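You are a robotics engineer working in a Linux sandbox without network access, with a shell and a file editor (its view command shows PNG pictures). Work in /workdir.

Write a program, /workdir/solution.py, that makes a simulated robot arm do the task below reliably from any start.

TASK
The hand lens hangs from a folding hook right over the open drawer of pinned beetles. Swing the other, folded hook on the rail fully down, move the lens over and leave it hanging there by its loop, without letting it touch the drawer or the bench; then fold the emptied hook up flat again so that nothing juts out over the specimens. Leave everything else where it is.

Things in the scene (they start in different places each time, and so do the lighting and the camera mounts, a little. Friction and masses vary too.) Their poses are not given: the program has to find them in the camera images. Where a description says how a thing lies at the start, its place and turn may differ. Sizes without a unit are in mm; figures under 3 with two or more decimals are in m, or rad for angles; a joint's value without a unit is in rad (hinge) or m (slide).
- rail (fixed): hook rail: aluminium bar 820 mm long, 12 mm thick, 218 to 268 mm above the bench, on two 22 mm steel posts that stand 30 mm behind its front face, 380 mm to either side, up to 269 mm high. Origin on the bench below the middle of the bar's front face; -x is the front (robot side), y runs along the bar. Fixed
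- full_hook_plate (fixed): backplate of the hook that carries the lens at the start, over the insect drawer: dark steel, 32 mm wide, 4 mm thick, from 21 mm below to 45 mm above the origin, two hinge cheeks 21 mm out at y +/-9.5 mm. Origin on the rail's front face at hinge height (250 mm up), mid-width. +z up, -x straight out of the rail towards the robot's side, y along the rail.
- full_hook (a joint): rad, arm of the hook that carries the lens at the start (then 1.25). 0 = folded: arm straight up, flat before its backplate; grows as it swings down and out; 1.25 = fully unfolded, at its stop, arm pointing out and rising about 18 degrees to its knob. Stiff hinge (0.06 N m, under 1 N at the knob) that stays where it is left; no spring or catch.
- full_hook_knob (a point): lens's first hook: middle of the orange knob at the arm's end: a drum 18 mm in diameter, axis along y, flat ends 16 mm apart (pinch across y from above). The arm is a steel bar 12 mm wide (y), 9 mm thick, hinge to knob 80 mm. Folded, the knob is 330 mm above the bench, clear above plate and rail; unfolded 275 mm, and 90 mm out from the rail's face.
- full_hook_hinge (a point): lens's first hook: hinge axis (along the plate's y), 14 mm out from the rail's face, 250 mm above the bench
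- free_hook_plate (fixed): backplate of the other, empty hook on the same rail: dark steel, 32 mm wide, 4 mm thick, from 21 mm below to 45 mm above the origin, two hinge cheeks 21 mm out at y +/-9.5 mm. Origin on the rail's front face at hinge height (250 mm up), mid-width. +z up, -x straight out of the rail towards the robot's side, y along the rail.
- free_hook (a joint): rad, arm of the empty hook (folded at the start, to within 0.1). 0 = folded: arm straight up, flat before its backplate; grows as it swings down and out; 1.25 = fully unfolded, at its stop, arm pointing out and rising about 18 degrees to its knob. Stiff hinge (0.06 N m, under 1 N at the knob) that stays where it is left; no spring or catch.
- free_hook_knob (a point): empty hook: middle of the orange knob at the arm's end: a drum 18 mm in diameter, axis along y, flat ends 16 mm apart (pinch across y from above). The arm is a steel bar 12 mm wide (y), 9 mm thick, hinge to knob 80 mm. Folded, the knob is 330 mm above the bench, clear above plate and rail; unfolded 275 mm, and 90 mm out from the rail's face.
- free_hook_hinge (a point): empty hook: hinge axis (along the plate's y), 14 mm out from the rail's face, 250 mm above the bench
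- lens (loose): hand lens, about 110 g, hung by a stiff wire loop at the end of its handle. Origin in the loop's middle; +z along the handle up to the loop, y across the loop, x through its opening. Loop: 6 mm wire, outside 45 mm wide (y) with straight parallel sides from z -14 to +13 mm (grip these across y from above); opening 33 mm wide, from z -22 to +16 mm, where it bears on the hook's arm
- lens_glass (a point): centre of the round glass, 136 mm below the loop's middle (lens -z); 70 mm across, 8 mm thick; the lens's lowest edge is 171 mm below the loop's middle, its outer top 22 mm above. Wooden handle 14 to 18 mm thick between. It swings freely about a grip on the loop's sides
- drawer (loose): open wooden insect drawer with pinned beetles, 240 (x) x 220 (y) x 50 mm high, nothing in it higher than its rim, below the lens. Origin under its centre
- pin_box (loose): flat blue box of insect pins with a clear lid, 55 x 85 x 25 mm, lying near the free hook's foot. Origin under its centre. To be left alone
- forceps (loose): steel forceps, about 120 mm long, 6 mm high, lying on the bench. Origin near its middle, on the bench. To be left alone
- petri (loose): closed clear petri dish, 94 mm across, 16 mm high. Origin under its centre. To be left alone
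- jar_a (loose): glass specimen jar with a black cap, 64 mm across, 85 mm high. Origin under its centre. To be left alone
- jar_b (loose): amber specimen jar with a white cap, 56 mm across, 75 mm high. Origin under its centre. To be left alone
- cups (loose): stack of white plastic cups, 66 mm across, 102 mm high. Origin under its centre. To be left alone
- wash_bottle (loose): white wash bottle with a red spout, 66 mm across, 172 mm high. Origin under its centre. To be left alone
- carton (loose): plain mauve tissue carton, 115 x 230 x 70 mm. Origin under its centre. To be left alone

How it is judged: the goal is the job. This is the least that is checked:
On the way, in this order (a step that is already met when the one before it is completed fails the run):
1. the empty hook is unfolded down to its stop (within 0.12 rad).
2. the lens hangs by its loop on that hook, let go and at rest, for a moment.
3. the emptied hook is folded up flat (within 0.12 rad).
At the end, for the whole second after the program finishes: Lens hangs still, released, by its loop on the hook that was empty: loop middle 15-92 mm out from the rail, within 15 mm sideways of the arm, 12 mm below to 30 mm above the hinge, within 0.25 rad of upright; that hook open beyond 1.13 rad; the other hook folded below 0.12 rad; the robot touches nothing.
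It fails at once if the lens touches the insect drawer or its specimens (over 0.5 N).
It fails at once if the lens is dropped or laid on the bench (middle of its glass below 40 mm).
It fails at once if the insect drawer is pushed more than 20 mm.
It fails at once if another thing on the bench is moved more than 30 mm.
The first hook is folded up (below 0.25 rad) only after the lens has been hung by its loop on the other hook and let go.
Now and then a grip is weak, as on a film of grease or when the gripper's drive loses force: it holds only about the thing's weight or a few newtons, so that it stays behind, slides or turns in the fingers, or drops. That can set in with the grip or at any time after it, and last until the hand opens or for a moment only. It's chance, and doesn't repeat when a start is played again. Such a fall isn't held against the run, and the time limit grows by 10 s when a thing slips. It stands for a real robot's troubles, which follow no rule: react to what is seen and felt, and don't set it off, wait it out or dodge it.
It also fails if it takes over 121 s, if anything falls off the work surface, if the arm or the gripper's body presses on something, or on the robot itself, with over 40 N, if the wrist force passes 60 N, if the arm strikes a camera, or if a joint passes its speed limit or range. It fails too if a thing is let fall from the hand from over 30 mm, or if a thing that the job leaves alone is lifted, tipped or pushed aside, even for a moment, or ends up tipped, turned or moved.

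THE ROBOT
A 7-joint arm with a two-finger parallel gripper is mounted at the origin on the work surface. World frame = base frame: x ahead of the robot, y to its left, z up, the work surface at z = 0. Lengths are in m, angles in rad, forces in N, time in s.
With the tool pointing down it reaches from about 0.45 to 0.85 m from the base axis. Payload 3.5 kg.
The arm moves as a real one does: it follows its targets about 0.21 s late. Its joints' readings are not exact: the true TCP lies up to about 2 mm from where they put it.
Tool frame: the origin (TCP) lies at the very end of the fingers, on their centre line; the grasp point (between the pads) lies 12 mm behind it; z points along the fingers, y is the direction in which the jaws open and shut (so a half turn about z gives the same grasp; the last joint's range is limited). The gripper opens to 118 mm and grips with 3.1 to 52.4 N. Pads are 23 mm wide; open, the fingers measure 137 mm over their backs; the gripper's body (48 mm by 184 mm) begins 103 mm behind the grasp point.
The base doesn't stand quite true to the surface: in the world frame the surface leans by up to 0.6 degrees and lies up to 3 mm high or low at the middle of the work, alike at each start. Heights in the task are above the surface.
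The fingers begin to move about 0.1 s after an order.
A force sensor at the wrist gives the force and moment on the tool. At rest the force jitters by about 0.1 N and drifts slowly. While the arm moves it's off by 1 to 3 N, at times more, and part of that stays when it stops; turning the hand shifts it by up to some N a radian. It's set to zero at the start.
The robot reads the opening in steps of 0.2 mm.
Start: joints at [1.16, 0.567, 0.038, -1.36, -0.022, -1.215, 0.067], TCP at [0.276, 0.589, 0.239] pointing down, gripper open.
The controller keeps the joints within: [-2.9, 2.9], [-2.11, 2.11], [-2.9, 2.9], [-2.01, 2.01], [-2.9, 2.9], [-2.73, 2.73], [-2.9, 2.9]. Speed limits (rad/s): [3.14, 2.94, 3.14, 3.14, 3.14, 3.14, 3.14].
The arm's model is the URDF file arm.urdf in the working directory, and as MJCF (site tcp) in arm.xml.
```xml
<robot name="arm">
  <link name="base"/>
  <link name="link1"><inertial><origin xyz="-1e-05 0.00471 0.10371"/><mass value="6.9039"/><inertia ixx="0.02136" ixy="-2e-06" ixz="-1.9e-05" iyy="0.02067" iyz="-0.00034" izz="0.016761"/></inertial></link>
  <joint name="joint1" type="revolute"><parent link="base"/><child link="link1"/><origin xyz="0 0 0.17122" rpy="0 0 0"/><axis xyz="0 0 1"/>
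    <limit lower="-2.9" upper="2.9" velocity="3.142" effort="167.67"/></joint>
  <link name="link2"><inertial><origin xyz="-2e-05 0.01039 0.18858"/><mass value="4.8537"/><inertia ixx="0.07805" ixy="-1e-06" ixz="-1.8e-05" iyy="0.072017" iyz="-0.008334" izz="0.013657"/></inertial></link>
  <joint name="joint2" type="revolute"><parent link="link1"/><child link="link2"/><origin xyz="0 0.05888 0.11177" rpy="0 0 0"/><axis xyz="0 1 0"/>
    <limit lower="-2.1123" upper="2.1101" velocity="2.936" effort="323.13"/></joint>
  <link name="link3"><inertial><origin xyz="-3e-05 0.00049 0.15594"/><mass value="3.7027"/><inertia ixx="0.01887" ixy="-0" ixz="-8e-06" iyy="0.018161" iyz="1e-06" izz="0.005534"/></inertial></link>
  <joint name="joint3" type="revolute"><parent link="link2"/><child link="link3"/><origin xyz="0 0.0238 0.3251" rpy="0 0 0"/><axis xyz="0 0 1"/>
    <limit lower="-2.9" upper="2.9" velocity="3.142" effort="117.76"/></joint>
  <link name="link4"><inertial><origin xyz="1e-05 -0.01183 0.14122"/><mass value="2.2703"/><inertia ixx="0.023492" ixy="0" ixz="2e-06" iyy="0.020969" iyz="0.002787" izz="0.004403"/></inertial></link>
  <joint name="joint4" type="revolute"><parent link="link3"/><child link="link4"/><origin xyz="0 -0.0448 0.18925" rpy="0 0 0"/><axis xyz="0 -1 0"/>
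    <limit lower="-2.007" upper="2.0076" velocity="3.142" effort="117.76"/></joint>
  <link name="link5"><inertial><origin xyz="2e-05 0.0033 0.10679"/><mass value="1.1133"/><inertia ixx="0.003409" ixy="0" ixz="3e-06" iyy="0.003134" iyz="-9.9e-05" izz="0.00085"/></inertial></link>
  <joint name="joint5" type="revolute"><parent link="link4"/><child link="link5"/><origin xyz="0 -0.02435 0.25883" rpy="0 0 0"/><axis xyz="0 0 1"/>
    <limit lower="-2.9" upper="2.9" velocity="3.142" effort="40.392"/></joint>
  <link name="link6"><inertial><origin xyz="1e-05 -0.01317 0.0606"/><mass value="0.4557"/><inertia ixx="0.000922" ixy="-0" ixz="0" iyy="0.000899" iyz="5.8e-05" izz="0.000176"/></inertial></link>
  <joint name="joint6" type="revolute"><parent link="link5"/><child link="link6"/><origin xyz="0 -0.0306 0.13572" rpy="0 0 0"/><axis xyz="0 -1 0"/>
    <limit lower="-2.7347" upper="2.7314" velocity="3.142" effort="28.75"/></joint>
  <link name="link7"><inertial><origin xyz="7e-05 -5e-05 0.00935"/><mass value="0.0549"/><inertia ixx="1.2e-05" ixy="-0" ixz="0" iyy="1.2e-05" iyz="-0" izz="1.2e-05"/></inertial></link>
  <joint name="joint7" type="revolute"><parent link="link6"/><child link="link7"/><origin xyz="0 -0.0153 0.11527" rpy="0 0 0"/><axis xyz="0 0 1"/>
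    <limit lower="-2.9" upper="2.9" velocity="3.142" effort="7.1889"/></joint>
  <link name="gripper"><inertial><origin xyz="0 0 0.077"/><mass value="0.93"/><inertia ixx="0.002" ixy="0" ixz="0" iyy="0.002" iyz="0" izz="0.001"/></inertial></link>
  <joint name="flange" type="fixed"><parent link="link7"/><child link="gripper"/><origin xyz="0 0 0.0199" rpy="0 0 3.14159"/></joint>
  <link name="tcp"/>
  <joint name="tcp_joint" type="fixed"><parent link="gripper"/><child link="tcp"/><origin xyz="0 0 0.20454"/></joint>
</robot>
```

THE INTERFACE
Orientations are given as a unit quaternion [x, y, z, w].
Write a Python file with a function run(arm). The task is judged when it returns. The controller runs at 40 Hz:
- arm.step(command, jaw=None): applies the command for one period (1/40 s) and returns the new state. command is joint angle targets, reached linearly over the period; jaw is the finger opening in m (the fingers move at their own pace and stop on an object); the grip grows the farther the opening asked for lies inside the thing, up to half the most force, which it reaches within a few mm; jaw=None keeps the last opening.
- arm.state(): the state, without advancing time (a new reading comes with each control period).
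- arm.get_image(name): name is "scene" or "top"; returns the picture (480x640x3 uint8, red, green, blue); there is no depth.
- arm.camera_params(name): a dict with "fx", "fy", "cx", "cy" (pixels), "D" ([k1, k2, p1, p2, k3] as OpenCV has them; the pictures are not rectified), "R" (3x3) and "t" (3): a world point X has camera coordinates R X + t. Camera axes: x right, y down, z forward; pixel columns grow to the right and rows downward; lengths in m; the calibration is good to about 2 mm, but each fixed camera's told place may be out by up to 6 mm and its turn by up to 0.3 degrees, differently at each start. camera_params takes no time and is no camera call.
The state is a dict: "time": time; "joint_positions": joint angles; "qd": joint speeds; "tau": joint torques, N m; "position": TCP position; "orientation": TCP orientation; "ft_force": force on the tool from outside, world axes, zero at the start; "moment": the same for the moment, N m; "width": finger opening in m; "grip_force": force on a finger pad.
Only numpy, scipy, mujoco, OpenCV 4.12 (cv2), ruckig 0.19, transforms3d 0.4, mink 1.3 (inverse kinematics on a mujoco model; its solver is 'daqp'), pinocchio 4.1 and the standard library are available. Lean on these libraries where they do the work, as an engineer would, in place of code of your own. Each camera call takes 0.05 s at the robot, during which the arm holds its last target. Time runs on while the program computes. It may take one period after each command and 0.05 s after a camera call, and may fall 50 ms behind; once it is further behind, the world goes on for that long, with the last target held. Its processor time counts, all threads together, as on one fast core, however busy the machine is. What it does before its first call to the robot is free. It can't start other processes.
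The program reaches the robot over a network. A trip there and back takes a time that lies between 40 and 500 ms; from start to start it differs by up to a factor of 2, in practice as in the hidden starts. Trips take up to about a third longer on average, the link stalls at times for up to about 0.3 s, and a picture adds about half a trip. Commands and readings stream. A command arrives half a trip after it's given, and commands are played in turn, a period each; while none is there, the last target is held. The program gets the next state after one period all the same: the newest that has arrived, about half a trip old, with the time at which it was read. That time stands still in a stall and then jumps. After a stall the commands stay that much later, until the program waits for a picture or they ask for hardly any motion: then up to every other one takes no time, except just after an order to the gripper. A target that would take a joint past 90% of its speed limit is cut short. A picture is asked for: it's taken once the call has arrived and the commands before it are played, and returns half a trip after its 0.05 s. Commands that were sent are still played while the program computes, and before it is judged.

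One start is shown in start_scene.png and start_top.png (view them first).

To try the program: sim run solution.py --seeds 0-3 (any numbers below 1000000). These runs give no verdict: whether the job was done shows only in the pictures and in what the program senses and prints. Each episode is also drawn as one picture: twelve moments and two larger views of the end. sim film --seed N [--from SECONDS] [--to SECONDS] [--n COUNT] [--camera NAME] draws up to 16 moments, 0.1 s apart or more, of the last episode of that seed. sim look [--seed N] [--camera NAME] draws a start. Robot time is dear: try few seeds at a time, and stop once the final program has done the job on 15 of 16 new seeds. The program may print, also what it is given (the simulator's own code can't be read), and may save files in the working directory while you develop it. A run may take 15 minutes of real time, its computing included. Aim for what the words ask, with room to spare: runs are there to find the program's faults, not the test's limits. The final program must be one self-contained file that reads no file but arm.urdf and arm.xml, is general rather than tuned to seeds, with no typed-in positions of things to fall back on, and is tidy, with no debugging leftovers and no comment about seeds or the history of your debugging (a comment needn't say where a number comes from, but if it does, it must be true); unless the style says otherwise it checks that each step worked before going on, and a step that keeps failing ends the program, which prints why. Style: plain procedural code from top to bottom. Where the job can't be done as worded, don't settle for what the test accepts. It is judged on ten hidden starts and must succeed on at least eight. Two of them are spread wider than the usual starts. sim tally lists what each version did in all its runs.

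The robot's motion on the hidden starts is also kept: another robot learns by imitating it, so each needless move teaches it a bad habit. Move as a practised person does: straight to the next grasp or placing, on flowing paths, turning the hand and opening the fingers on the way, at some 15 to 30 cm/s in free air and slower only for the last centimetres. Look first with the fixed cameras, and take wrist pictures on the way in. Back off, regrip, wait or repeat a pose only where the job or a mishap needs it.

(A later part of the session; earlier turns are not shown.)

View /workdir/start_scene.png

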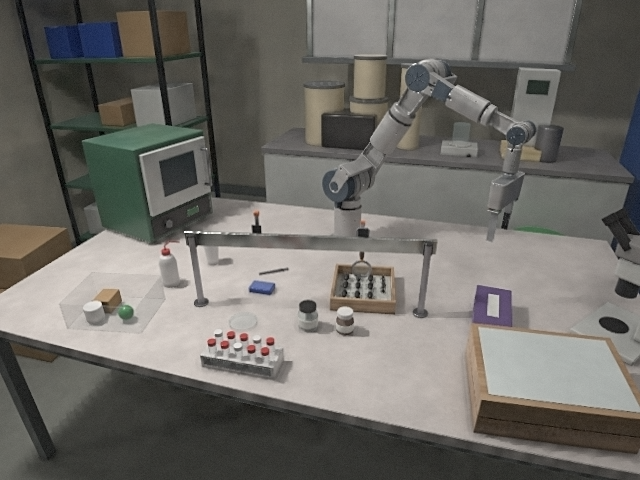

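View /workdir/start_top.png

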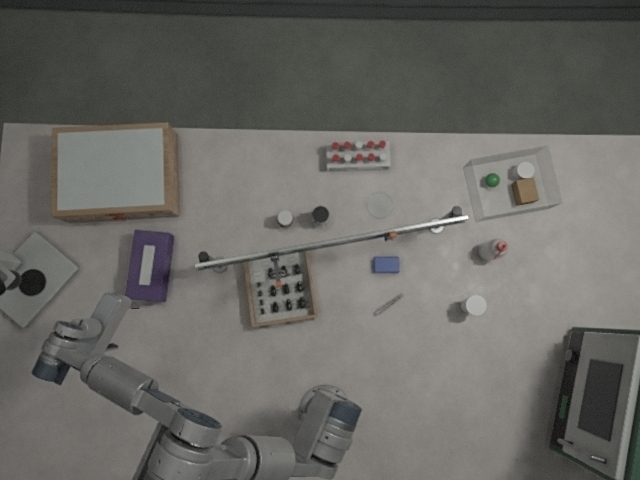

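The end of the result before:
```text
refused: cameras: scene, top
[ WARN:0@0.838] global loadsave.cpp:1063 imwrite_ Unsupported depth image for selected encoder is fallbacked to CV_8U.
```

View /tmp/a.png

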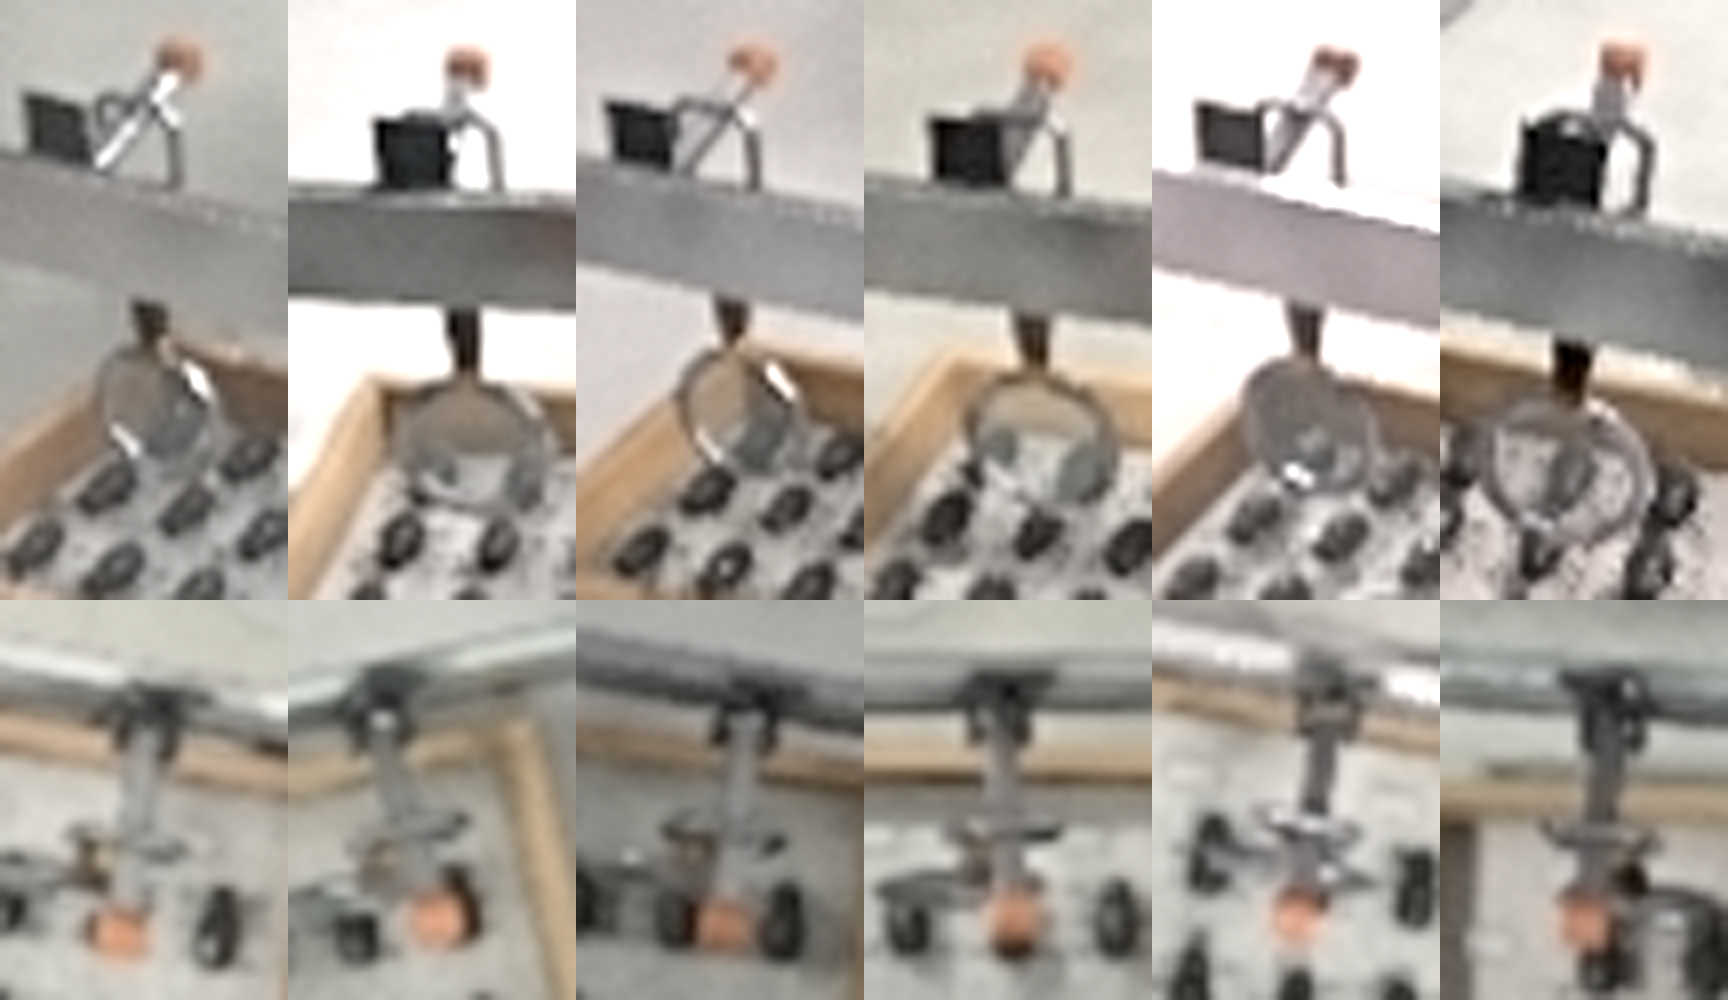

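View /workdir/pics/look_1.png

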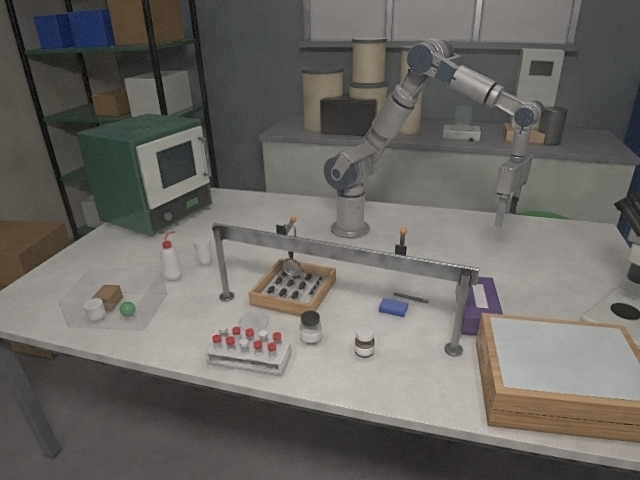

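```bash
cd /workdir; cat > dev/p1.py <<'E'
import cv2,pickle,numpy as np,glob
np.set_printoptions(precision=1,suppress=True,linewidth=160)
def K(p): return np.array([[p['fx'],0,p['cx']],[0,p['fy'],p['cy']],[0,0,1]])
def ray(p,uv):
    n=cv2.undistortPoints(np.array(uv,float).reshape(1,1,2),K(p),p['D']).ravel()
    return -p['R'].T@p['t'], p['R'].T@np.r_[n,1]
def onz(p,uv,z):
    o,d=ray(p,uv);return o+d*(z-o[2])/d[2]
def blobs(im):
    f=im.astype(np.float32);r,g,b=f.transpose(2,0,1)
    s=(r-g)/(r+20)
    m=(s>.2)&(g-b>.15*(r-g))
    n,l,st,c=cv2.connectedComponentsWithStats(m.astype(np.uint8))
    out=[]
    for i in range(1,n):
        if 4<=st[i,4]<90: out.append((c[i],st[i,4],f[l==i].mean(0),s[l==i].max()))
    return out
for fn in sorted(glob.glob('data/s*.pkl')):
    d=pickle.load(open(fn,'rb'));print(fn)
    S=blobs(d['scene'][0]);T=blobs(d['top'][0]);print(len(S),len(T))
    for z in (.33,.275):
        for a in S:
            for b in T:
                A=onz(d['scene_p'],a[0],z);B=onz(d['top_p'],b[0],z)
                if np.linalg.norm(A-B)<.05: print(z,B*1e3,(A-B)*1e3,a,b)
import mujoco
m=mujoco.MjModel.from_xml_path('arm.xml');dd=mujoco.MjData(m)
for q4 in (-1.9,-2.0):
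  for q2 in (0,.1,.2,.3,.4):
    dd.qpos[:]=[0,q2,0,q4,0,-(np.pi-q2+q4),0];mujoco.mj_forward(m,dd);print(q4,q2,dd.site_xpos[0]*1e3,dd.site_xmat[0][8])
E
python dev/p1.py
```

```text
data/s0.pkl
1 4
0.33 [580.5  85.7 330. ] [-24.8  -5.2   0. ] (array([330.7, 218.2]), np.int32(12), array([111.4,  80.8,  66. ], dtype=float32), np.float32(0.28225806)) (array([291.5, 219. ]), np.int32(18), array([165.1, 124.7, 101.1], dtype=float32), np.float32(0.23880596))
data/s1.pkl
14 9
0.33 [524.9 154.4 330. ] [16.9 -8.5  0. ] (array([351.6, 214.4]), np.int32(15), array([95.3, 67.4, 56.5], dtype=float32), np.float32(0.29347825)) (array([273.5, 237.3]), np.int32(15), array([160.3, 120.3,  99.6], dtype=float32), np.float32(0.23783784))
data/s2.pkl
17 4
0.33 [563.6  94.9 330. ] [-0.6  3.5 -0. ] (array([340.7, 215. ]), np.int32(22), array([126.7,  90.6,  73.8], dtype=float32), np.float32(0.33333334)) (array([290.5, 225.8]), np.int32(19), array([123.7,  91.4,  74.7], dtype=float32), np.float32(0.24358974))
data/s3.pkl
5 7
0.33 [589.3 185.9 330. ] [4.4 6.2 0. ] (array([370.6, 223.5]), np.int32(22), array([158.4, 113.9,  90.7], dtype=float32), np.float32(0.28078818)) (array([266., 209.]), np.int32(25), array([134.6, 100. ,  81.3], dtype=float32), np.float32(0.24468085))
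0.275 [ 528.  -174.5  275. ] [ 3.8  5.7 -0. ] (array([264.5, 217. ]), np.int32(8), array([149. , 112.2,  94.1], dtype=float32), np.float32(0.2361111)) (array([388.5, 235.5]), np.int32(20), array([115.9,  85.3,  68.4], dtype=float32), np.float32(0.2516129))
data/s4.pkl
4 3
0.33 [561.9 229.3 330. ] [-12.4  -1.8   0. ] (array([373.5, 225.4]), np.int32(11), array([88.3, 63.2, 56.5], dtype=float32), np.float32(0.2596154)) (array([248.2, 224.4]), np.int32(28), array([133.5,  96.6,  81.1], dtype=float32), np.float32(0.27564102))
data/s5.pkl
3 2
0.33 [608.6 -43.2 330. ] [-5.5 -6.5 -0. ] (array([291. , 219.3]), np.int32(23), array([103.6,  71.6,  59.3], dtype=float32), np.float32(0.34020618)) (array([338.2, 205.4]), np.int32(28), array([116.9,  84.4,  70.9], dtype=float32), np.float32(0.2682927))
0.275 [562.8 235.4 275. ] [-10.2  -3.7   0. ] (array([385.5, 242.6]), np.int32(11), array([118.5,  86.6,  76. ], dtype=float32), np.float32(0.2635659)) (array([243.1, 225.8]), np.int32(26), array([125. ,  92.6,  78.8], dtype=float32), np.float32(0.24691358))
-1.9 0 [373.4 -32.4 330.1] -1.0
-1.9 0.1 [410.1 -32.4 290.9] -1.0
-1.9 0.2 [442.8 -32.4 248.2] -1.0000000000000004
-1.9 0.3 [471.  -32.4 202.5] -1.0
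-1.9 0.4 [494.5 -32.4 154.1] -1.0
-2.0 0 [358.8 -32.4 293.4] -1.0
-2.0 0.1 [391.9 -32.4 255.9] -1.0000000000000004
-2.0 0.2 [421.2 -32.4 215.2] -1.0
-2.0 0.3 [446.2 -32.4 171.8] -1.0
-2.0 0.4 [466.8 -32.4 126.1] -1.0000000000000004
```

```bash
cd /workdir; cat > dev/p2.py <<'E'
import cv2,pickle,numpy as np,glob
np.set_printoptions(precision=1,suppress=True,linewidth=160)
def K(p): return np.array([[p['fx'],0,p['cx']],[0,p['fy'],p['cy']],[0,0,1]])
def ray(p,uv):
    n=cv2.undistortPoints(np.array(uv,float).reshape(1,1,2),K(p),p['D']).ravel()
    return -p['R'].T@p['t'], p['R'].T@np.r_[n,1]
def onz(p,uv,z):
    o,d=ray(p,uv);return o+d*(z-o[2])/d[2]
def spots(im):
    f=cv2.GaussianBlur(im.astype(np.float32),(0,0),1.0)
    f*=120/np.median(f[200:360:4,160:480:4].reshape(-1,3),0)
    r,g,b=f.transpose(2,0,1)
    red=r-g; yel=g-b
    s=red-0.5*yel
    s=cv2.morphologyEx(s,cv2.MORPH_TOPHAT,np.ones((11,11),np.uint8))
    pk=(s==cv2.dilate(s,np.ones((7,7))))&(s>8)
    return [(np.array([x,y]),s[y,x],red[y,x],yel[y,x]) for y,x in zip(*np.nonzero(pk))],s
ims=[]
for fn in sorted(glob.glob('data/s*.pkl')):
    d=pickle.load(open(fn,'rb'));print(fn)
    S,s1=spots(d['scene'][0]);T,s2=spots(d['top'][0]);print(len(S),len(T))
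    ims.append(np.hstack([s1[170:370,130:510],s2[160:360,140:520]]))
    for z in (.33,.275):
        for a in S:
            for b in T:
                A=onz(d['scene_p'],a[0],z);B=onz(d['top_p'],b[0],z)
                if np.linalg.norm(A-B)<.04: print(z,B*1e3,(A-B)*1e3,np.array(a[1:]),np.array(b[1:]))
cv2.imwrite('/tmp/a.png',np.clip(np.hstack([np.vstack(ims[:3]),np.vstack(ims[3:])])*7,0,255).astype(np.uint8))
E
python dev/p2.py
```

View /tmp/a.png

```text
data/s0.pkl
27 34
0.33 [577.6  87.1 330. ] [-24.8  -3.2   0. ] [19.5 25.2 11. ] [24.2 33.1 15.1]
0.33 [858.8 522.  330. ] [-29.8   1.9   0. ] [  9.4   8.5 -29.2] [ 8.3 16.3 11.7]
0.33 [855.8 539.  330. ] [-26.8 -15.    0. ] [  9.4   8.5 -29.2] [ 8.5 17.1 12.2]
0.33 [858.8 522.  330. ] [ 6.4 11.9  0. ] [  9.8   8.9 -29.9] [ 8.3 16.3 11.7]
0.33 [855.8 539.  330. ] [ 9.4 -5.1  0. ] [  9.8   8.9 -29.9] [ 8.5 17.1 12.2]
0.33 [855.8 539.  330. ] [32.4 17.3  0. ] [  9.6   8.9 -30. ] [ 8.5 17.1 12.2]
0.33 [855.8 539.  330. ] [29.9 25.8  0. ] [  9.6   8.9 -30.2] [ 8.5 17.1 12.2]
0.33 [852.8 584.3 330. ] [ 33.  -19.5   0. ] [  9.6   8.9 -30.2] [ 8.4 17.1 12.3]
0.33 [852.8 584.3 330. ] [30.3 14.   0. ] [  8.    8.3 -27.6] [ 8.4 17.1 12.3]
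0.33 [849.7 609.7 330. ] [ 33.3 -11.4   0. ] [  8.    8.3 -27.6] [ 8.5 16.8 11.9]
0.275 [ 444.4 -222.9  275. ] [-27.   -4.8  -0. ] [14.  16.9  7.5] [21.7 30.4 14.4]
0.275 [825.1 -15.3 275. ] [-3.4 18.3 -0. ] [ 8.3 18.5 15.4] [43.3 46.7 -0.7]
0.275 [880.1 511.9 275. ] [-22.3  -7.   -0. ] [ 9.5 18.6 14.1] [ 8.1 17.1 12.6]
0.275 [877. 500. 275.] [-19.2   4.9  -0. ] [ 9.5 18.6 14.1] [ 8.1 18.9 14.6]
0.275 [823.8 825.  275. ] [ 27.8 -25.3  -0. ] [10.6 16.7 12.2] [ 9.4 16.3 13.1]
data/s1.pkl
15 17
0.33 [523.  152.8 330. ] [ 8.8 -7.9  0. ] [17.5 21.1  8.5] [25.9 33.  13.7]
0.275 [ 518.  -218.5  275. ] [  6.7 -10.3  -0. ] [14.5 16.4  6.3] [23.8 32.6 14.7]
data/s2.pkl
22 17
0.33 [563.2  93.3 330. ] [-7.6  4.2 -0. ] [20.3 27.8 13.7] [22.8 31.1 14.6]
0.275 [ 437.8 -226.6  275. ] [-6.7  7.7 -0. ] [15.1 19.9  9.2] [21.6 29.2 15. ]
data/s3.pkl
23 17
0.33 [592.2 188.9 330. ] [-1.9  3.6 -0. ] [26.5 34.5 15.6] [25.7 33.5 13.1]
0.275 [ 532.4 -173.   275. ] [-1.1  5.7 -0. ] [19.  23.6  9.2] [21.  29.  11.6]
data/s4.pkl
13 13
0.33 [560.1 229.8 330. ] [-13.4  -1.4   0. ] [13.2 15.4  5. ] [23.4 31.  12.5]
0.275 [438.7 -70.  275. ] [-16.4  -8.4  -0. ] [10.9 11.6  3.1] [22.4 27.2 11.2]
data/s5.pkl
19 16
0.33 [607.  -42.7 330. ] [-12.9  -7.4  -0. ] [22.4 27.1 10.2] [28.7 34.7 11. ]
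0.275 [562.2 235.8 275. ] [-14.   -3.4   0. ] [19.8 22.9  7.4] [24.  33.4 10.5]
```

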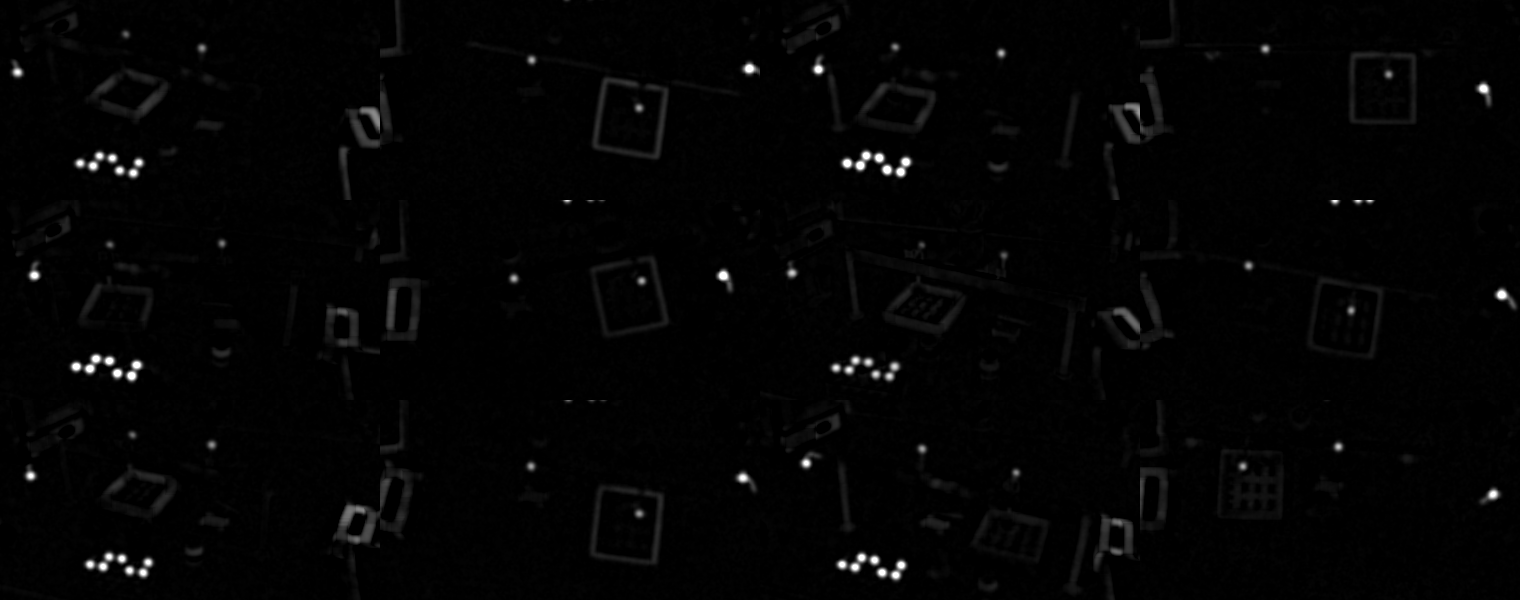

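```bash
cd /workdir; cat > dev/vision.py <<'E'
import itertools
from types import SimpleNamespace

import cv2
import mink
import mujoco
import numpy as np
from scipy.ndimage import gaussian_filter1d, map_coordinates
from scipy.optimize import least_squares
from scipy.spatial.transform import Rotation

HINGE_OUT, HINGE_UP, HOOK_LENGTH, HOOK_OPEN = 0.014, 0.250, 0.080, 1.25
ARM_HALF_THICK, LOOP_BEARING = 0.0045, 0.016

def knob_at(angle):
    return np.array([-HINGE_OUT - HOOK_LENGTH * np.sin(angle), 0.0, HINGE_UP + HOOK_LENGTH * np.cos(angle)])

def hanging_at(out):
    top = HINGE_UP + (out - HINGE_OUT) / np.tan(HOOK_OPEN) + ARM_HALF_THICK / np.sin(HOOK_OPEN)
    return np.array([-out, 0.0, top - LOOP_BEARING])

def turn(yaw):
    return Rotation.from_euler("z", yaw).as_matrix()

def to_world(hook, local):
    return hook.origin + np.asarray(local) @ turn(hook.yaw).T

def to_hook(hook, world):
    return (np.asarray(world) - hook.origin) @ turn(hook.yaw)

def project(cam, points):
    p = np.asarray(points) @ cam["R"].T + cam["t"]
    xy = p[..., :2] / p[..., 2:]
    r2 = (xy ** 2).sum(-1, keepdims=True)
    k1, k2, _, _, k3 = cam["D"]
    return xy * (1 + r2 * (k1 + r2 * (k2 + r2 * k3))) * [cam["fx"], cam["fy"]] + [cam["cx"], cam["cy"]]

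def at_height(cam, pixel, z):
    K = np.array([[cam["fx"], 0, cam["cx"]], [0, cam["fy"], cam["cy"]], [0, 0, 1]])
    xy = cv2.undistortPoints(np.reshape(pixel, (1, 1, 2)).astype(float), K, np.asarray(cam["D"])).ravel()
    eye, ray = -cam["R"].T @ cam["t"], cam["R"].T @ np.append(xy, 1.0)
    return eye + ray * (z - eye[2]) / ray[2]

def sample(image, pixels):
    return map_coordinates(image, [pixels[..., 1], pixels[..., 0]], order=1, mode="nearest")

def grey(image):
    return np.log(cv2.GaussianBlur(image.astype(np.float32).mean(2), (0, 0), 0.6) + 15)

def orange_spots(image):
    smooth = cv2.GaussianBlur(image.astype(np.float32), (0, 0), 1.0)
    smooth *= 120 / np.median(smooth[200:360:4, 160:480:4].reshape(-1, 3), axis=0)
    red, yellow = smooth[..., 0] - smooth[..., 1], smooth[..., 1] - smooth[..., 2]
    strength = cv2.morphologyEx(red - 0.5 * yellow, cv2.MORPH_TOPHAT, np.ones((11, 11), np.uint8))
    peak = (strength == cv2.dilate(strength, np.ones((7, 7), np.uint8))) & (strength > 6) & (red > 5) & (yellow > 0.1 * red)
    spots = []
    for y, x in zip(*np.nonzero(peak[4:-4, 4:-4])):
        patch = np.maximum(strength[y:y + 9, x:x + 9] - 0.45 * strength[y + 4, x + 4], 0)
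        m = cv2.moments(patch)
        spots.append((np.array([x + m["m10"] / m["m00"], y + m["m01"] / m["m00"]]), float(strength[y + 4, x + 4])))
    return spots

def find_knobs(cams, images):
    spots = {name: orange_spots(images[name]) for name in cams}
    found = []
    for angle in (0.05, HOOK_OPEN):
        z = knob_at(angle)[2]
        places = {name: [at_height(cams[name], pixel, z) for pixel, _ in spots[name]] for name in cams}
        found.append([SimpleNamespace(place=b, miss=a - b, pixels={"scene": sa[0], "top": sb[0]}, strength=np.log(sa[1] * sb[1]))
                      for a, sa in zip(places["scene"], spots["scene"]) for b, sb in zip(places["top"], spots["top"])
                      if np.linalg.norm(a - b) < 0.05 and 0.3 < np.hypot(*b[:2]) < 0.95])
    pairs = [(a.strength + b.strength - (np.linalg.norm(a.miss - b.miss) / 0.012) ** 2, a, b)
             for a, b in itertools.product(*found) if 0.12 < np.linalg.norm(a.place - b.place) < 0.78]
    return max(pairs, key=lambda p: p[0])[1:] if pairs else None

def rail_yaw(cam, image, folded, unfolded):
    along = (unfolded - folded) * np.sign(unfolded[1] - folded[1])
    span = np.hypot(*along[:2])
    guess = np.arctan2(-along[0], along[1]) - np.sign(unfolded[1] - folded[1]) * np.arcsin(0.072 / span)
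    side = np.sign(unfolded[1] - folded[1])
    x, y = np.meshgrid(np.arange(-0.01, 0.05, 0.001), side * np.linspace(-0.06, span + 0.06, 120))
    strip = np.stack([x, y, np.full_like(x, 0.268 - folded[2])], -1)
    yaws = guess + np.arange(-0.06, 0.06, 0.002)
    g = grey(image)
    sharp = [np.sum(np.diff(sample(g, project(cam, folded + strip @ turn(a).T)).mean(0)) ** 2) for a in yaws]
    return yaws[np.argmax(gaussian_filter1d(sharp, 1.0))]

def shifted(cam, error):
    spin = Rotation.from_rotvec(error[3:]).as_matrix()
    return dict(cam, R=spin @ cam["R"], t=spin @ (cam["t"] + error[:3]))

def find_hooks(cams, images):
    folded, unfolded = find_knobs(cams, images)
    yaw = rail_yaw(cams["top"], images["top"], folded.place, unfolded.place)
    def unpack(p):
        full = SimpleNamespace(origin=p[:3].copy(), yaw=yaw, angle=HOOK_OPEN)
        free = SimpleNamespace(origin=to_world(full, [0, p[3], p[3] * p[4]]), yaw=yaw, angle=p[5])
        return free, full, {"scene": shifted(cams["scene"], p[6:12]), "top": shifted(cams["top"], p[12:])}
    def misfit(p):
        free, full, trued = unpack(p)
        seen = [(project(trued[n], to_world(h, knob_at(h.angle))) - k.pixels[n]) / 0.4
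                for h, k in ((free, folded), (full, unfolded)) for n in cams]
        return np.concatenate(seen + [[p[2] / 0.003, p[4] / 0.005, (p[5] - 0.05) / 0.05], p[6:] / np.tile(np.repeat([0.003, 0.0025], 3), 2)])
    start = np.zeros(18)
    start[:3] = unfolded.place - turn(yaw) @ knob_at(HOOK_OPEN)
    start[3] = ((folded.place - unfolded.place) @ turn(yaw))[1]
    fit = least_squares(misfit, start, method="lm")
    print(fit.x[:6]*1e3, yaw, fit.cost, fit.nfev)
    return unpack(fit.x)

def lens_outline():
    corners = np.array([[-19.5, -14], [-19.5, 13], [-11, 19], [11, 19], [19.5, 13], [19.5, -14]]) / 1000
    loop = np.concatenate([np.linspace(a, b, 5) for a, b in zip(corners, corners[1:])])
    a = np.linspace(0, 2 * np.pi, 36, endpoint=False)
    ring = np.stack([0.033 * np.sin(a), 0.033 * np.cos(a) - 0.136], 1)
    return loop, ring
E
cat > dev/p3.py <<'E'
import sys,pickle,glob,time;sys.path.insert(0,'dev')
from vision import *
np.set_printoptions(precision=1,suppress=True,linewidth=160)
def wire(pts):
    a,b=pts[:-1],pts[1:]
    return np.insert(a,0,0,1),np.insert(b,0,0,1)
corners = np.array([[-19.5, -14], [-19.5, 13], [-11, 19], [11, 19], [19.5, 13], [19.5, -14]]) / 1000
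loop=np.concatenate([np.linspace(a, b, 4,endpoint=False) for a, b in zip(corners, corners[1:])]+[corners[-1:]])
a=np.linspace(0,2*np.pi,37);ring=np.stack([0.033 * np.sin(a), 0.033 * np.cos(a) - 0.136], 1)
handle=np.stack([np.zeros(9),np.linspace(-.03,-.098,9)],1)
def ridge(cam,g,hook,part,poses,w):
    P=np.insert(part,0,0,1)
    X=poses[:,None,:3]+np.einsum('nij,kj->nki',Rotation.from_euler('z',poses[:,3]).as_matrix(),P)
    px=project(cam,to_world(hook,X))
    mid=(px[:,1:]+px[:,:-1])/2;t=np.diff(px,axis=1);L=np.linalg.norm(t,axis=-1,keepdims=True);n=t[...,::-1]*[1,-1]/L
    c=sample(g,mid);return sample(g,mid+w*n)-c,sample(g,mid-w*n)-c,L[...,0]
A=[];B=[]
for fn in sorted(glob.glob('data/s*.pkl')):
    d=pickle.load(open(fn,'rb'))
    cams={n:d[n+'_p'] for n in('scene','top')};ims={n:d[n][0] for n in cams}
    t=time.time();free,full,cams=find_hooks(cams,ims);print(time.time()-t)
    us=np.arange(.025,.085,.001);vs=np.arange(-.008,.0081,.002);ys=np.arange(-.3,.31,.1)
    poses=np.array([[*(hanging_at(u)+[0,v,0]),y] for u in us for v in vs for y in ys])
    tot=0
    for n,part,w,name in(('scene',loop,2,'sloop'),('scene',ring,2,'ring'),('scene',handle,4,'handle'),('top',loop[4:-4],2,'tloop'),('top',ring,2,'tring')):
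        l,r,L=ridge(cams[n],grey(ims[n]),full,part,poses,w)
        s=np.minimum(l,r).clip(0,.25)+ (0 if name=='handle' else np.minimum(-l,-r).clip(0,.25))*.5
        s=(s*L).sum(1);tot=tot+s
        print('  ',name,poses[s.argmax()]*1e3,round(s.max(),2),round(np.median(s),2))
    best=poses[tot.argmax()];print('  all',best*1e3,tot.max(),np.median(tot))
    for n,lst,(x0,y0,w,h) in(('scene',A,(22,8,36,75)),('top',B,(18,40,36,50))):
        k=project(cams[n],to_world(full,knob_at(1.25))).astype(int)-[x0,y0]
        im=cv2.resize(ims[n][k[1]:k[1]+h,k[0]:k[0]+w],None,fx=8,fy=8,interpolation=cv2.INTER_CUBIC)[:,:,::-1].copy()
        for part in(loop,ring,handle):
            for p in project(cams[n],to_world(full,best[:3]+np.insert(part,0,0,1)@turn(best[3]).T)):
                cv2.circle(im,tuple(((p-k+.5)*8).astype(int).tolist()),1,(0,255,0),-1)
        for X in [[x,y,z] for y in np.linspace(-.05,.05,21) for x,z in((0,.268),(.012,.268),(.012 if n=='scene' else 0,.218))]+[[-.002,y,.295] for y in(-.016,0,.016)]:
            cv2.circle(im,tuple(((project(cams[n],to_world(full,X))-k+.5)*8).astype(int).tolist()),1,(0,0,255),-1)
        lst.append(im)
cv2.imwrite('/tmp/a.png',np.vstack([np.hstack(A),np.hstack(B)]))
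E
python dev/p3.py
```

View /tmp/a.png

```text
[ 529.1 -239.2    3.   328.4    2.   106.9] -0.20763835357406443 3.1582300606508134 5
0.23418211936950684
   sloop [ -49.     8.   250.4 -300. ] 2.86 0.48
   ring [-57.   8. 253. 200.] 3.24 0.92
   handle [ -35.     8.   245.7 -200. ] 2.29 0.36
   tloop [-70.    8.  257.3 200. ] 1.41 0.13
   tring [-58.    6.  253.4 300. ] 2.18 0.71
  all [ -53.     2.   251.7 -100. ] 7.544539632717004 3.1120209469643676
[ 606.3 -208.5   -0.6  365.5    0.2   33.7] 0.18090894156129195 1.8788718764648509 4
0.17505598068237305
   sloop [-45.  -2. 249. 300.] 4.3 0.71
   ring [ -42.   -8.  248. -300.] 3.87 1.06
   handle [ -31.     4.   244.4 -200. ] 2.85 0.89
   tloop [-57.  -8. 253. 100.] 1.3 0.22
   tring [-65.   -8.  255.7 200. ] 2.07 0.44
  all [-47.   -2.  249.7 100. ] 9.929290965524858 3.8993151529021066
[ 523.3 -237.     0.6  335.4    2.2   33.4] -0.16140587330359077 1.4151737930038728 4
0.17603492736816406
   sloop [-47.    0.  249.7 300. ] 3.92 0.53
   ring [-57.   6. 253. 300.] 4.14 1.11
   handle [ -36.     8.   246.1 -300. ] 2.2 0.3
   tloop [-32.   -8.  244.7 100. ] 1.48 0.14
   tring [ -80.     0.   260.7 -100. ] 1.76 0.6
  all [-46.    2.  249.4 300. ] 9.05621114273714 3.0601216487709593
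[ 619.8 -168.8    0.3  359.7   -0.3   67.5] 0.031695513642842316 0.6391112449956238 4
0.1828145980834961
   sloop [-47.    0.  249.7 300. ] 3.08 0.4
   ring [-50.   -4.  250.7 200. ] 5.25 1.36
   handle [ -27.     6.   243.1 -300. ] 2.29 0.57
   tloop [-37.   -6.  246.4   0. ] 2.13 0.32
   tring [-79.   -6.  260.3   0. ] 2.87 0.87
  all [-49.   -2.  250.4 200. ] 10.967947418814749 4.033090275119758
[526.3 -85.5   1.2 315.6   1.5 109.1] -0.17553011962411855 1.6956364316093409 5
0.23720550537109375
   sloop [-48.   2. 250. 300.] 4.46 0.65
   ring [ -25.     8.   242.4 -100. ] 2.41 0.79
   handle [ -41.     2.   247.7 -300. ] 2.22 0.45
   tloop [-78.  -8. 260. 300.] 1.72 0.26
   tring [ -49.     2.   250.4 -100. ] 3.35 1.07
  all [-46.    4.  249.4 300. ] 9.805129219373853 3.4111983519265703
[ 650.3  226.6    1.3 -274.3    1.    73.6] -0.0922405940216243 0.9147602379761711 5
0.12637615203857422
   sloop [ -53.     0.   251.7 -200. ] 4.34 0.73
   ring [-57.   6. 253. 300.] 5.64 1.68
   handle [ -27.     4.   243.1 -300. ] 2.79 0.5
   tloop [ -73.    -8.   258.3 -200. ] 1.75 0.3
   tring [ -51.    6.  251. -200.] 3.69 0.89
  all [ -54.    0.  252. -100.] 13.367546919968781 4.848962190979579
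```

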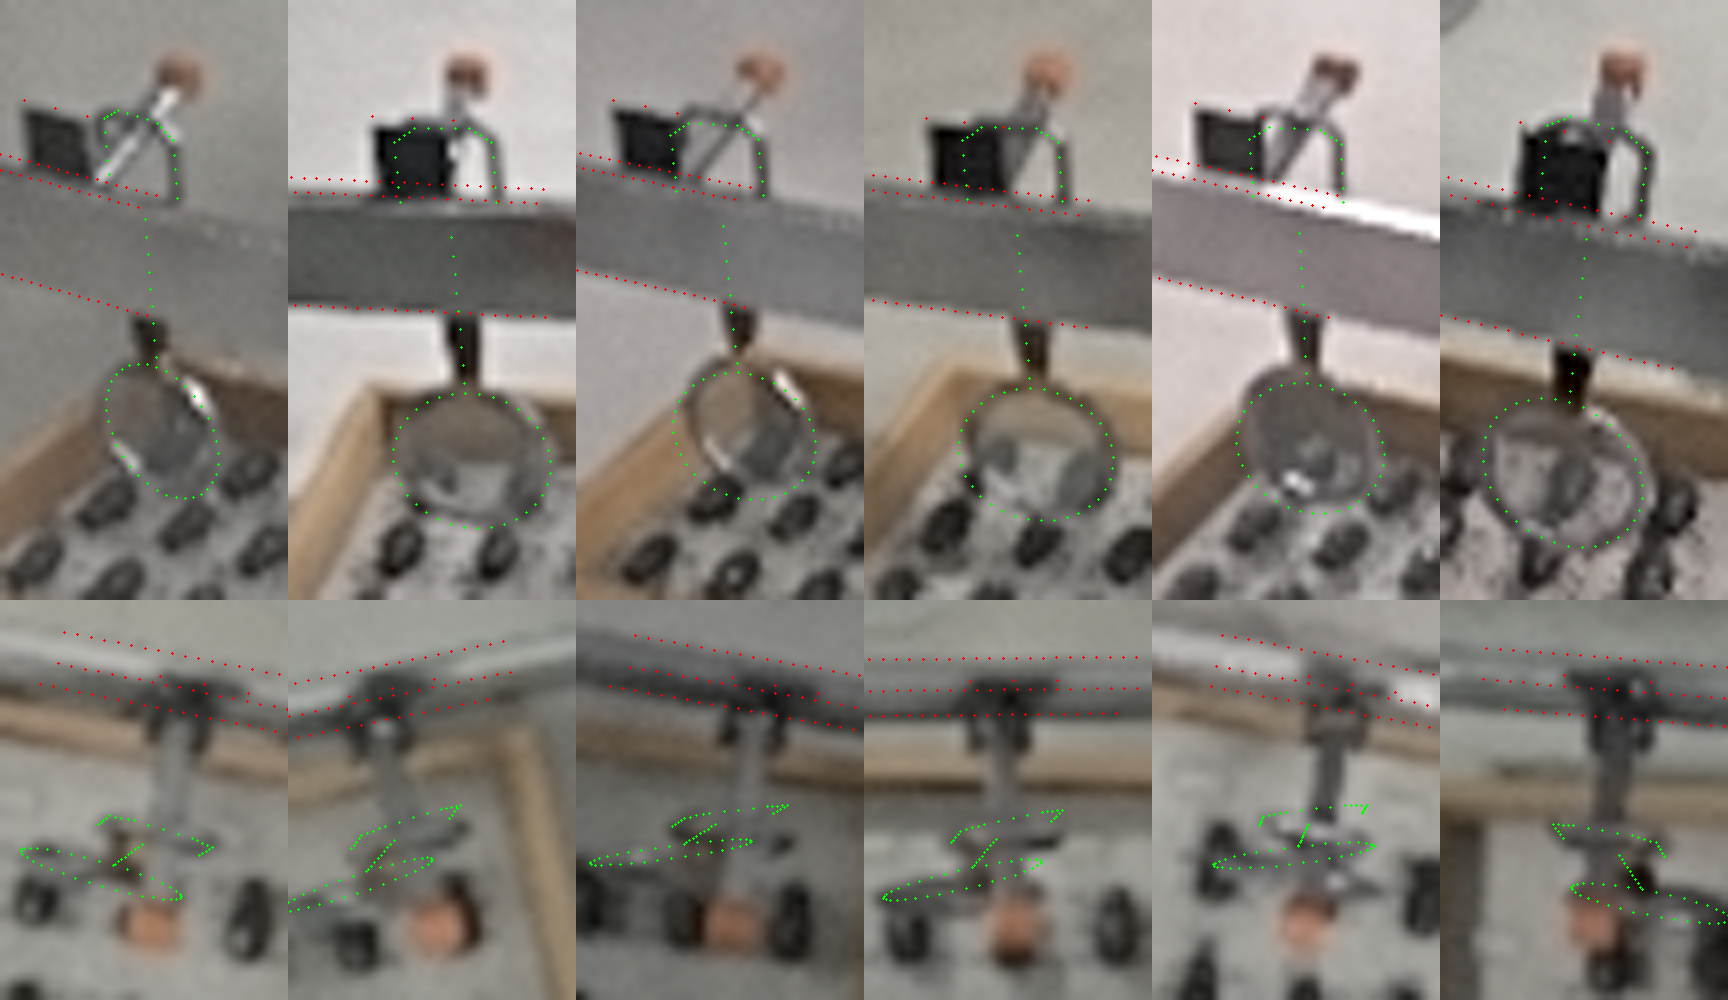

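```bash
cd /workdir; sed -i 's/to_world(h, knob_at(h.angle))) - k/to_world(h, knob_at(h.angle) + [0, 0, 0.003 * (n == "scene")])) - k/' dev/vision.py
sed -i 's/ys=np.arange(-.3,.31,.1)/ys=[0]/; s/vs=np.arange(-.008,.0081,.002)/vs=np.arange(-.004,.0041,.001)/; s/0.033 \* np/0.032 * np/g' dev/p3.py; python dev/p3.py
```

View /tmp/a.png

```text
[ 529.7 -239.     2.4  328.4    1.6  105.5] -0.20763835357406443 2.285784586784909 5
0.2817518711090088
   sloop [-52.    0.  251.4   0. ] 2.84 0.47
   ring [-55.    4.  252.4   0. ] 2.34 0.89
   handle [-42.   3. 248.   0.] 2.18 0.45
   tloop [-72.   4. 258.   0.] 1.15 0.14
   tring [-66.  -2. 256.   0.] 2.0 0.69
  all [-55.   -1.  252.4   0. ] 7.602345030570379 3.0862509178124196
[ 606.8 -208.3   -1.2  365.4   -0.1   32.9] 0.18090894156129195 2.375290598872108 4
0.20362162590026855
   sloop [-50.   -2.  250.7   0. ] 3.94 0.87
   ring [-50.   -4.  250.7   0. ] 3.26 0.99
   handle [-25.    4.  242.4   0. ] 2.87 1.71
   tloop [-58.   -3.  253.4   0. ] 1.03 0.21
   tring [-65.    3.  255.7   0. ] 1.51 0.41
  all [-51.  -4. 251.   0.] 9.658982754683295 4.386214021992911
[ 523.9 -236.9   -0.1  335.4    1.9   31.9] -0.16140587330359077 1.643621781229017 4
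0.23447680473327637
   sloop [-52.    0.  251.4   0. ] 3.74 0.54
   ring [-53.    1.  251.7   0. ] 3.27 1.02
   handle [-47.    2.  249.7   0. ] 2.19 0.34
   tloop [-31.   -4.  244.4   0. ] 1.14 0.15
   tring [-77.   -2.  259.7   0. ] 1.49 0.59
  all [-54.   0. 252.   0.] 9.451789393115245 3.281729615748291
[ 620.3 -168.7   -0.3  359.6   -0.6   66.4] 0.031695513642842316 0.8656989660207495 5
0.21675992012023926
   sloop [-52.   -1.  251.4   0. ] 2.79 0.38
   ring [-55.   -2.  252.4   0. ] 5.74 1.25
   handle [-30.    4.  244.1   0. ] 2.3 0.8
   tloop [-37.   -1.  246.4   0. ] 2.15 0.31
   tring [-79.   -4.  260.3   0. ] 2.89 0.78
  all [-56.   -2.  252.7   0. ] 11.957067442011853 3.7157754433469643
[526.9 -85.4   0.6 315.6   1.2 107.8] -0.17553011962411855 1.200127088296493 5
0.13599348068237305
   sloop [-54.   0. 252.   0.] 3.7 0.67
   ring [-44.   -1.  248.7   0. ] 1.47 0.8
   handle [-44.    0.  248.7   0. ] 2.22 0.45
   tloop [-63.  -1. 255.   0.] 1.21 0.26
   tring [-47.    3.  249.7   0. ] 3.13 1.06
  all [-48.   4. 250.   0.] 9.374641587860848 3.2591604959194385
[ 650.9  226.6    0.7 -274.2    1.3   74. ] -0.0922405940216243 0.5682553462272935 5
0.13106322288513184
   sloop [-56.    0.  252.7   0. ] 4.16 1.05
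   ring [-58.    0.  253.4   0. ] 4.32 1.48
   handle [-31.    4.  244.4   0. ] 2.79 1.17
   tloop [-73.   -2.  258.3   0. ] 1.36 0.32
   tring [-55.    0.  252.4   0. ] 2.4 0.94
  all [-57.   0. 253.   0.] 12.722534664367977 5.2157990843999285
```

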